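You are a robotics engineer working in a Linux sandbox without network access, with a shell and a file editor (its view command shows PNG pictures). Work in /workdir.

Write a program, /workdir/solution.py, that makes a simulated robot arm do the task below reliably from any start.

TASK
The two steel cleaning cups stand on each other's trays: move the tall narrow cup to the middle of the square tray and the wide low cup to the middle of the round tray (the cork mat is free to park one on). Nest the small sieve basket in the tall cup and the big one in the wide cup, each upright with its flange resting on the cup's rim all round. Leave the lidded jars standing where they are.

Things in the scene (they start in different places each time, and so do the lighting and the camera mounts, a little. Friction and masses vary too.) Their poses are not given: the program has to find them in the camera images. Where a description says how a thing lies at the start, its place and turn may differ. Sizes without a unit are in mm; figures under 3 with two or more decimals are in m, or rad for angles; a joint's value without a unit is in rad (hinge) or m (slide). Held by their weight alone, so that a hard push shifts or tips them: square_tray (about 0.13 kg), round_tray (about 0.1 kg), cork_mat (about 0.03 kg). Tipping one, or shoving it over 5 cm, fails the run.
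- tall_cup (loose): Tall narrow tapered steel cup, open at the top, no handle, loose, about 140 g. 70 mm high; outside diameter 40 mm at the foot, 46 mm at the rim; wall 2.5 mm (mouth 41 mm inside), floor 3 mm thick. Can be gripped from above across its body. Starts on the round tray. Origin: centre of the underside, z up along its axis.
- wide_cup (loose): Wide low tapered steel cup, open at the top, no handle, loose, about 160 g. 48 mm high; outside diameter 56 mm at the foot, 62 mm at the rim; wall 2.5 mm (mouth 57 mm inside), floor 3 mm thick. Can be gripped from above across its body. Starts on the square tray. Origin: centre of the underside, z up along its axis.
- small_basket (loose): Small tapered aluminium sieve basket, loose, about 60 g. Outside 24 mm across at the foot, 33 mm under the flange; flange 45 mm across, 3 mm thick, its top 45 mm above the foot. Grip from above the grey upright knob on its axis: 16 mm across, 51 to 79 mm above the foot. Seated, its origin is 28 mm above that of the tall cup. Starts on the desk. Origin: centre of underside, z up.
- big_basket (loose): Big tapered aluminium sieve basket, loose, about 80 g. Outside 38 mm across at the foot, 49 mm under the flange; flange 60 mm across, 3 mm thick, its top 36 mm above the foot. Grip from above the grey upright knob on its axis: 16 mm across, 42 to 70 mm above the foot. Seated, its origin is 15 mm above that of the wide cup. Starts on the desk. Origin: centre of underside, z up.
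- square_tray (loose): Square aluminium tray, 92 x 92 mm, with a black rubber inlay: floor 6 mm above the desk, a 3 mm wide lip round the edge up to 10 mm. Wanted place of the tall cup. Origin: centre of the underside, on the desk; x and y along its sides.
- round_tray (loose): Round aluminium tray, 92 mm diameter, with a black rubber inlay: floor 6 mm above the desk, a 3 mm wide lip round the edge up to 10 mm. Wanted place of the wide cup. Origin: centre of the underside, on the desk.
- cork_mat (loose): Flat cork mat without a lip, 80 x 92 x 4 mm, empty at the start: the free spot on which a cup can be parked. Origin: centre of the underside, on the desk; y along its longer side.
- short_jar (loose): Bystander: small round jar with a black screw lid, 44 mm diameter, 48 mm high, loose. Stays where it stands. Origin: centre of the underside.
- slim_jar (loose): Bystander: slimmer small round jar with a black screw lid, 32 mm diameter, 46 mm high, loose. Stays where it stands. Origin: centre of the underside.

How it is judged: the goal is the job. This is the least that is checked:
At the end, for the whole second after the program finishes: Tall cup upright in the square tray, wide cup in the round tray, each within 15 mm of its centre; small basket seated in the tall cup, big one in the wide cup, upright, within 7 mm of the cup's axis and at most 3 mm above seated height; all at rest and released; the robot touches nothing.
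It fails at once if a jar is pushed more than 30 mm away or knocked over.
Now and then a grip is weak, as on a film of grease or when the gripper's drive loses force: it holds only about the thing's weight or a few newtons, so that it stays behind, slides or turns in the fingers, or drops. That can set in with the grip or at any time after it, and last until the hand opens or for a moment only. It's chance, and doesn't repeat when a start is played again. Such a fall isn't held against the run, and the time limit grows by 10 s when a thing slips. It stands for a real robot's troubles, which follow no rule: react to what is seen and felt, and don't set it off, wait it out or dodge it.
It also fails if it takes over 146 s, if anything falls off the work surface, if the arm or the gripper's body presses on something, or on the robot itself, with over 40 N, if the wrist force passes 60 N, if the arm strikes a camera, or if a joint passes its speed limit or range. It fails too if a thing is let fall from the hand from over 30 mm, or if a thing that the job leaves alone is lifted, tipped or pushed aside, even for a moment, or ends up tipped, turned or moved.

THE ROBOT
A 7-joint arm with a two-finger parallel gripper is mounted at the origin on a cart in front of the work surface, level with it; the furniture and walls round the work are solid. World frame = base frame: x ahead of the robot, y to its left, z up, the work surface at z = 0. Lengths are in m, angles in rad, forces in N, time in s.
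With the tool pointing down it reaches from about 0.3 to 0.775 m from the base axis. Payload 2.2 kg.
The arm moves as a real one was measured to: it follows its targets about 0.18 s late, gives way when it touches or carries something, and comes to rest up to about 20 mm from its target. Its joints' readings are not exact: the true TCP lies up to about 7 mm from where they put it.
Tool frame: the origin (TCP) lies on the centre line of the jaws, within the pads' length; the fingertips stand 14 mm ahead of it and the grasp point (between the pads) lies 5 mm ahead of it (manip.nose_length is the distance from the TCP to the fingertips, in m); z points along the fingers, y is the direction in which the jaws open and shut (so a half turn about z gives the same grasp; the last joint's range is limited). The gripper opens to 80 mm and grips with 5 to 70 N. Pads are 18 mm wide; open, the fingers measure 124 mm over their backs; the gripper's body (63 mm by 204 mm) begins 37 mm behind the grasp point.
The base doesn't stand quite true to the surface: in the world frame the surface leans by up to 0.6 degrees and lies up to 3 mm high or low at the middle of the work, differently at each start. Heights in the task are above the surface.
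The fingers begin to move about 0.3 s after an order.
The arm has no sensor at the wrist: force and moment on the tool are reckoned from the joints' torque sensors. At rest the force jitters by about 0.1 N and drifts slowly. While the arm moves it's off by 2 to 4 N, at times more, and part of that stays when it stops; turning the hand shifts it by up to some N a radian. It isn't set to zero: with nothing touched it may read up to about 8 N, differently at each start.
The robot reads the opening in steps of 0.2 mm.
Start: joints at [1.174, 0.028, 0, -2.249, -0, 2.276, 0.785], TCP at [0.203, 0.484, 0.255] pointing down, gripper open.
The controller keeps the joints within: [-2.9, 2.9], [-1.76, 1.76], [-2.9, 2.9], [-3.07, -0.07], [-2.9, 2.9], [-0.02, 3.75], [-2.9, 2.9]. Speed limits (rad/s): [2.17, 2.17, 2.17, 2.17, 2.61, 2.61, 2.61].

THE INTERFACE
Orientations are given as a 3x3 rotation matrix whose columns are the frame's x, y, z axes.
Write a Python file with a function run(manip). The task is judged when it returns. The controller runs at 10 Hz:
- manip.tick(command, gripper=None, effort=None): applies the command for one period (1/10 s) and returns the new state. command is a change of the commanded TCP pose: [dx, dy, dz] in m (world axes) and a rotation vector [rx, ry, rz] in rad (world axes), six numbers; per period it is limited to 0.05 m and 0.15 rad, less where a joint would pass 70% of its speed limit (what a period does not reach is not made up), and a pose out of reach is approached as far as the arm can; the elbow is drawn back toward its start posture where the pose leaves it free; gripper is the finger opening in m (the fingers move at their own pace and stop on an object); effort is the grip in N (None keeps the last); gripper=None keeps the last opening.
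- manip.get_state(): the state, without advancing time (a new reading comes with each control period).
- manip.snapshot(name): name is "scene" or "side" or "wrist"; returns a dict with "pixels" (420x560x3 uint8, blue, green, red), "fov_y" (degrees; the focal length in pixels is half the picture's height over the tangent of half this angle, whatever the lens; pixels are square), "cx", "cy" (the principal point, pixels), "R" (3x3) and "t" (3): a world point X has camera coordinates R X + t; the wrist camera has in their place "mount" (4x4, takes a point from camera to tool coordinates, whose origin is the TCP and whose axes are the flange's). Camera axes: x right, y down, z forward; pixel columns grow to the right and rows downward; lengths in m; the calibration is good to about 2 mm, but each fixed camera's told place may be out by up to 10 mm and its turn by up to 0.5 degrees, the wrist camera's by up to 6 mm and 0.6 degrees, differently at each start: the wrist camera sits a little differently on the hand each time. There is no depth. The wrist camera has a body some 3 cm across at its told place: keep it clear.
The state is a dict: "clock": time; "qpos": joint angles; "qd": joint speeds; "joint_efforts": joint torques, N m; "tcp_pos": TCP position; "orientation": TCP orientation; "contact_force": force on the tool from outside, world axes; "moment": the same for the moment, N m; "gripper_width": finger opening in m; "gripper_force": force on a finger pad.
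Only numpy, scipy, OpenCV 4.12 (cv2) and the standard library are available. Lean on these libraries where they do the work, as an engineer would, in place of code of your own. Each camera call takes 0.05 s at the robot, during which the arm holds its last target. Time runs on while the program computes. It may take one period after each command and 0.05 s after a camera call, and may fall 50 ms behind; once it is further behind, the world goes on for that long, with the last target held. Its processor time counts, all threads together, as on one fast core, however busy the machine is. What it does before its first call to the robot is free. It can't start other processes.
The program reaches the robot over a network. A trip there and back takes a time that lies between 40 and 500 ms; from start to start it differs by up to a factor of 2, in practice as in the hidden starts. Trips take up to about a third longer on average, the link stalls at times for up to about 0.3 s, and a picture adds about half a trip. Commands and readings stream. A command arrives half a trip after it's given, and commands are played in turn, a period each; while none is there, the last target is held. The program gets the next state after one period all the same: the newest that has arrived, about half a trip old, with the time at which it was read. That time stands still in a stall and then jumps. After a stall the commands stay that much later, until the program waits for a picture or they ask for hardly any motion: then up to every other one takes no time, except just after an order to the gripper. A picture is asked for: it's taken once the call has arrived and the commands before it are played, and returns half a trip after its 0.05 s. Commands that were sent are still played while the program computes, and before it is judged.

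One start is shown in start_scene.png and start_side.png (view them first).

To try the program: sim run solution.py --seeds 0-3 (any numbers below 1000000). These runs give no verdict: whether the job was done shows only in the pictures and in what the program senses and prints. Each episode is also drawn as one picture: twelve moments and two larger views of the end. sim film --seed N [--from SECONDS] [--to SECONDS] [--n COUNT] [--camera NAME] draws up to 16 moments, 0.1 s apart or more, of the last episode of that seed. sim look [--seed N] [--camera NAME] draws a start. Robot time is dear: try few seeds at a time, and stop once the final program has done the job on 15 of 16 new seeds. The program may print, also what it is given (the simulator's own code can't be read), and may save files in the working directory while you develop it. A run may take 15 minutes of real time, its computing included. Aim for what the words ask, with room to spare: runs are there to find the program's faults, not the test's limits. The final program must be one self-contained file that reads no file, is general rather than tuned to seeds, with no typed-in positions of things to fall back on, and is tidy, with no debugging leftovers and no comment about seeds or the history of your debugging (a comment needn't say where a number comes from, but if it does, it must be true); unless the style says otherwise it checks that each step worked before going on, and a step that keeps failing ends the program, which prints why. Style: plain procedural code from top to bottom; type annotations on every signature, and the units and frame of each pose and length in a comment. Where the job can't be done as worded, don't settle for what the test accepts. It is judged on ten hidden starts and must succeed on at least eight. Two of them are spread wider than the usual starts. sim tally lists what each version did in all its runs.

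View /workdir/start_scene.png

View /workdir/start_side.png

```bash
cd /workdir; ls -la; sim --help; sim run --help; sim look --help; sim film --help; nproc; python3 -c "import numpy,scipy,cv2;print(numpy.__version__,scipy.__version__,cv2.__version__)"
```

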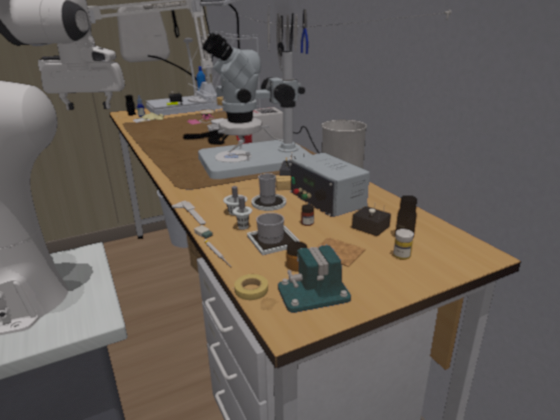

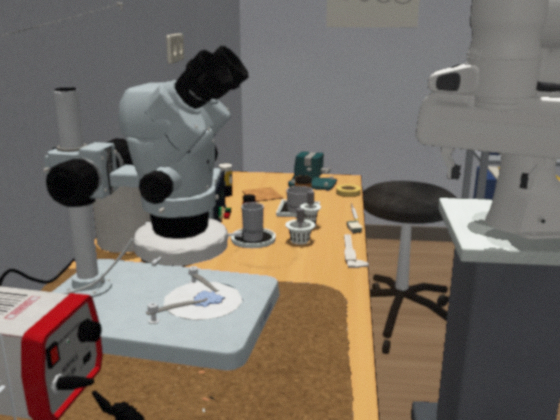

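```text
total 608
drwxr-xr-x  3 agent agent   4096 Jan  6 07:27 .
drwxr-xr-x 23 root  root    4096 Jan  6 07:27 ..
drwxr-xr-x  2 agent agent   4096 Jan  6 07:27 pics
-rw-r--r--  1 agent agent 249123 Jan  1  1970 start_scene.png
-rw-r--r--  1 agent agent 359052 Jan  1  1970 start_side.png
usage: sim [-h] {run,look,film,tally} ...

positional arguments:
  {run,look,film,tally}

options:
  -h, --help            show this help message and exit
usage: sim run [-h] [--seeds SEEDS] [--film] program

positional arguments:
  program

options:
  -h, --help     show this help message and exit
  --seeds SEEDS
  --film
usage: sim look [-h] [--seed SEED] [--camera CAMERA]

options:
  -h, --help       show this help message and exit
  --seed SEED
  --camera CAMERA
usage: sim film [-h] [--seed SEED] [--from START] [--to STOP] [--n N]
                [--camera CAMERA]

options:
  -h, --help       show this help message and exit
  --seed SEED
  --from START
  --to STOP
  --n N
  --camera CAMERA
4
2.3.5 1.16.1 4.12.0
```

```bash
cd /workdir; ls pics; for s in 0 1 2 3 4 5; do sim look --seed $s; done; sim look --seed 0 --camera wrist; ls pics; sim tally
```

```text
picture: /workdir/pics/look_1.png
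picture: /workdir/pics/look_2.png
picture: /workdir/pics/look_3.png
picture: /workdir/pics/look_4.png
picture: /workdir/pics/look_5.png
picture: /workdir/pics/look_6.png
picture: /workdir/pics/look_7.png
look_1.png
look_2.png
look_3.png
look_4.png
look_5.png
look_6.png
look_7.png
no runs yet
```

```bash
cd /workdir; python3 -c "
import cv2,numpy as np
ims=[cv2.imread(f'pics/look_{i}.png') for i in range(1,8)]
print([i.shape for i in ims])
"
```

View /workdir/pics/look_1.png

View /workdir/pics/look_7.png

```text
[(420, 560, 3), (420, 560, 3), (420, 560, 3), (420, 560, 3), (420, 560, 3), (420, 560, 3), (420, 560, 3)]
```

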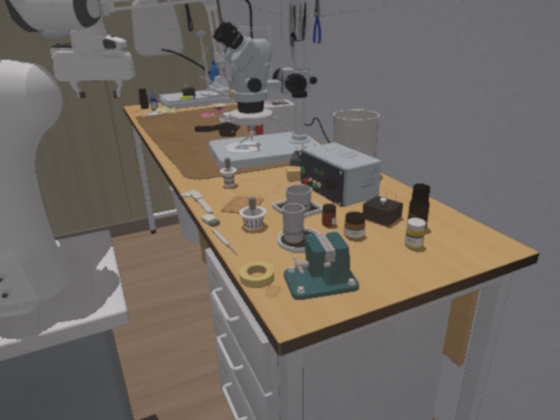

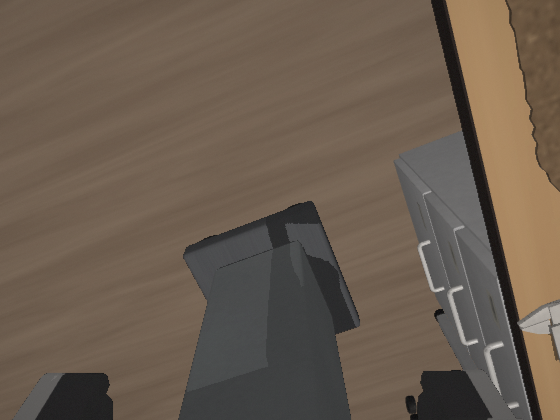

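```bash
cd /workdir; python3 -c "
import cv2,numpy as np
ims=[cv2.resize(cv2.imread(f'pics/look_{i}.png')[110:320,160:460],None,fx=2.2,fy=2.2,interpolation=cv2.INTER_CUBIC) for i in range(1,7)]
cv2.imwrite('m.png',np.vstack([np.hstack(ims[:3]),np.hstack(ims[3:])]))
"
mkdir -p dev; cat > dev/p0.py <<'E'
import numpy as np, pickle
def run(manip):
    s=manip.get_state(); print(s); print(manip.nose_length, [a for a in dir(manip) if not a.startswith('_')])
    for n in ('scene','side','wrist'):
        d=manip.snapshot(n); print(n,{k:v for k,v in d.items() if k!='pixels'})
E
sim run dev/p0.py --seeds 0
```

View /workdir/m.png

```text
seed 0: ran (1.78 s)
  peaks (forces smoothed over 0.04 s; joint_speed as a share of its limit): {'wrist_N': 0.04, 'joint_speed': 0.0}
  printed:
    {'clock': 0.0, 'qpos': array([ 1.17389678e+00,  3.43088389e-02,  1.06370502e-04, -2.24840963e+00,
            2.44873184e-09,  2.27627092e+00,  7.85406337e-01]), 'qd': array([-7.64036421e-04,  2.77181868e-04, -9.09002336e-04, -5.72826471e-04,
            1.52819698e-04,  1.18829602e-03,  5.01806322e-05]), 'joint_efforts': array([  0.67842762, -32.15963008,   0.76192251,  21.83543222,
             0.69318575,   1.94443137,  -0.12041796]), 'tcp_pos': array([0.20273391, 0.4838314 , 0.25141893]), 'orientation': array([[ 3.86463274e-01,  9.22301422e-01, -2.49508847e-03],
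           [ 9.22282260e-01, -3.86471328e-01, -5.94515845e-03],
           [-6.44750824e-03, -3.59043174e-06, -9.99979215e-01]]), 'contact_force': array([ 2.37281719,  2.74562237, -4.48314139]), 'moment': array([ 0.33826873, -0.58948336, -0.18307898]), 'gripper_force': 0.0, 'gripper_width': 0.0805}
    0.0136 ['PlanningError', 'get_state', 'nose_length', 'snapshot', 'tick']
    scene {'fov_y': 52.19450015309461, 'cx': 278.939840892515, 'cy': 205.80222881744425, 'R': array([[ 0.90448477, -0.42511136, -0.03446218],
           [-0.20497293, -0.36240336, -0.90920289],
           [ 0.37402327,  0.82942398, -0.41492464]]), 't': array([-0.45244828,  0.15220423,  0.7858687 ])}
    side {'fov_y': 38.98555099693905, 'cx': 277.22597181250245, 'cy': 208.85855411614264, 'R': array([[-0.99338409, -0.11431597, -0.0109503 ],
           [-0.02781739,  0.33204355, -0.94285379],
           [ 0.11141922, -0.93631135, -0.33302675]]), 't': array([0.51551538, 0.04292708, 1.30586629])}
    wrist {'fov_y': 50.539831663583016, 'cx': 274.573502251778, 'cy': 215.4001138107913, 'mount': array([[ 1.26060511e-04, -9.27184936e-01, -3.74603896e-01,
             8.25092680e-02],
           [ 9.99999843e-01,  3.21281065e-04, -4.58688428e-04,
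             4.11891159e-03],
           [ 5.45642140e-04, -3.74603779e-01,  9.27184831e-01,
            -7.87331527e-02],
           [ 0.00000000e+00,  0.00000000e+00,  0.00000000e+00,
             1.00000000e+00]])}
1 run
```

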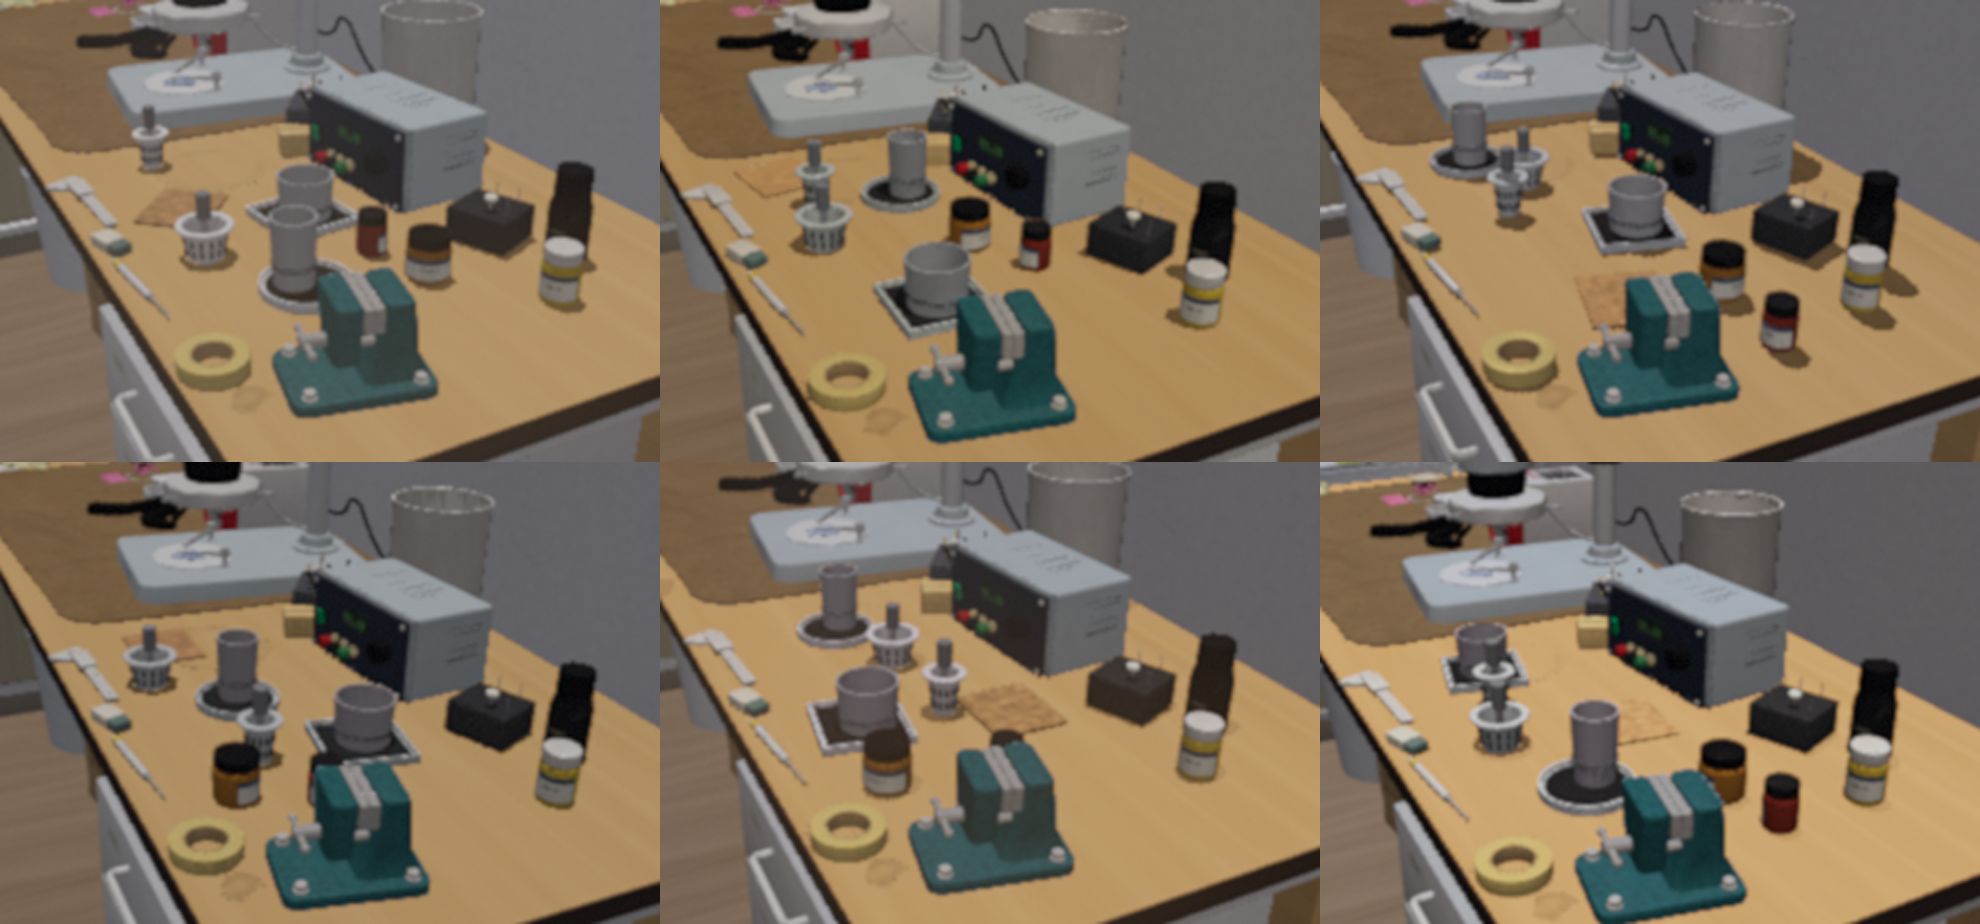

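```bash
cd /workdir; sim look --seed 0 --camera side; cat > dev/g.py <<'E'
import numpy as np, cv2
C={'scene':dict(f=210/np.tan(np.radians(52.1945/2)),cx=278.94,cy=205.8,R=np.array([[ 0.90448477, -0.42511136, -0.03446218],[-0.20497293, -0.36240336, -0.90920289],[ 0.37402327,  0.82942398, -0.41492464]]),t=np.array([-0.45244828,  0.15220423,  0.7858687 ])),
'side':dict(f=210/np.tan(np.radians(38.98555/2)),cx=277.226,cy=208.86,R=np.array([[-0.99338409, -0.11431597, -0.0109503 ],[-0.02781739,  0.33204355, -0.94285379],[ 0.11141922, -0.93631135, -0.33302675]]),t=np.array([0.51551538, 0.04292708, 1.30586629]))}
for n,fn in (('scene','pics/look_1.png'),('side','pics/look_8.png')):
    c=C[n]; print(n,-c['R'].T@c['t'])
    im=cv2.resize(cv2.imread(fn),None,fx=3,fy=3,interpolation=cv2.INTER_CUBIC)
    def pr(X):
        p=c['R']@np.array(X)+c['t']; return (int(3*(p[0]/p[2]*c['f']+c['cx'])),int(3*(p[1]/p[2]*c['f']+c['cy'])))
    for x in np.arange(.3,.91,.1):
        for y in np.arange(-.4,.61,.1):
            cv2.circle(im,pr([x,y,0]),3,(0,0,255),-1); cv2.putText(im,f'{x*10:.0f},{y*10:.0f}',pr([x,y,0]),0,.45,(255,0,0),1)
    cv2.imwrite(f'g_{n}.png',im)
E
python3 dev/g.py
```

View /workdir/g_scene.png

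View /workdir/g_side.png

```text
picture: /workdir/pics/look_8.png
scene [ 0.14649714 -0.78899992  0.44886846]
side [0.36780029 1.26737541 0.48100741]
```

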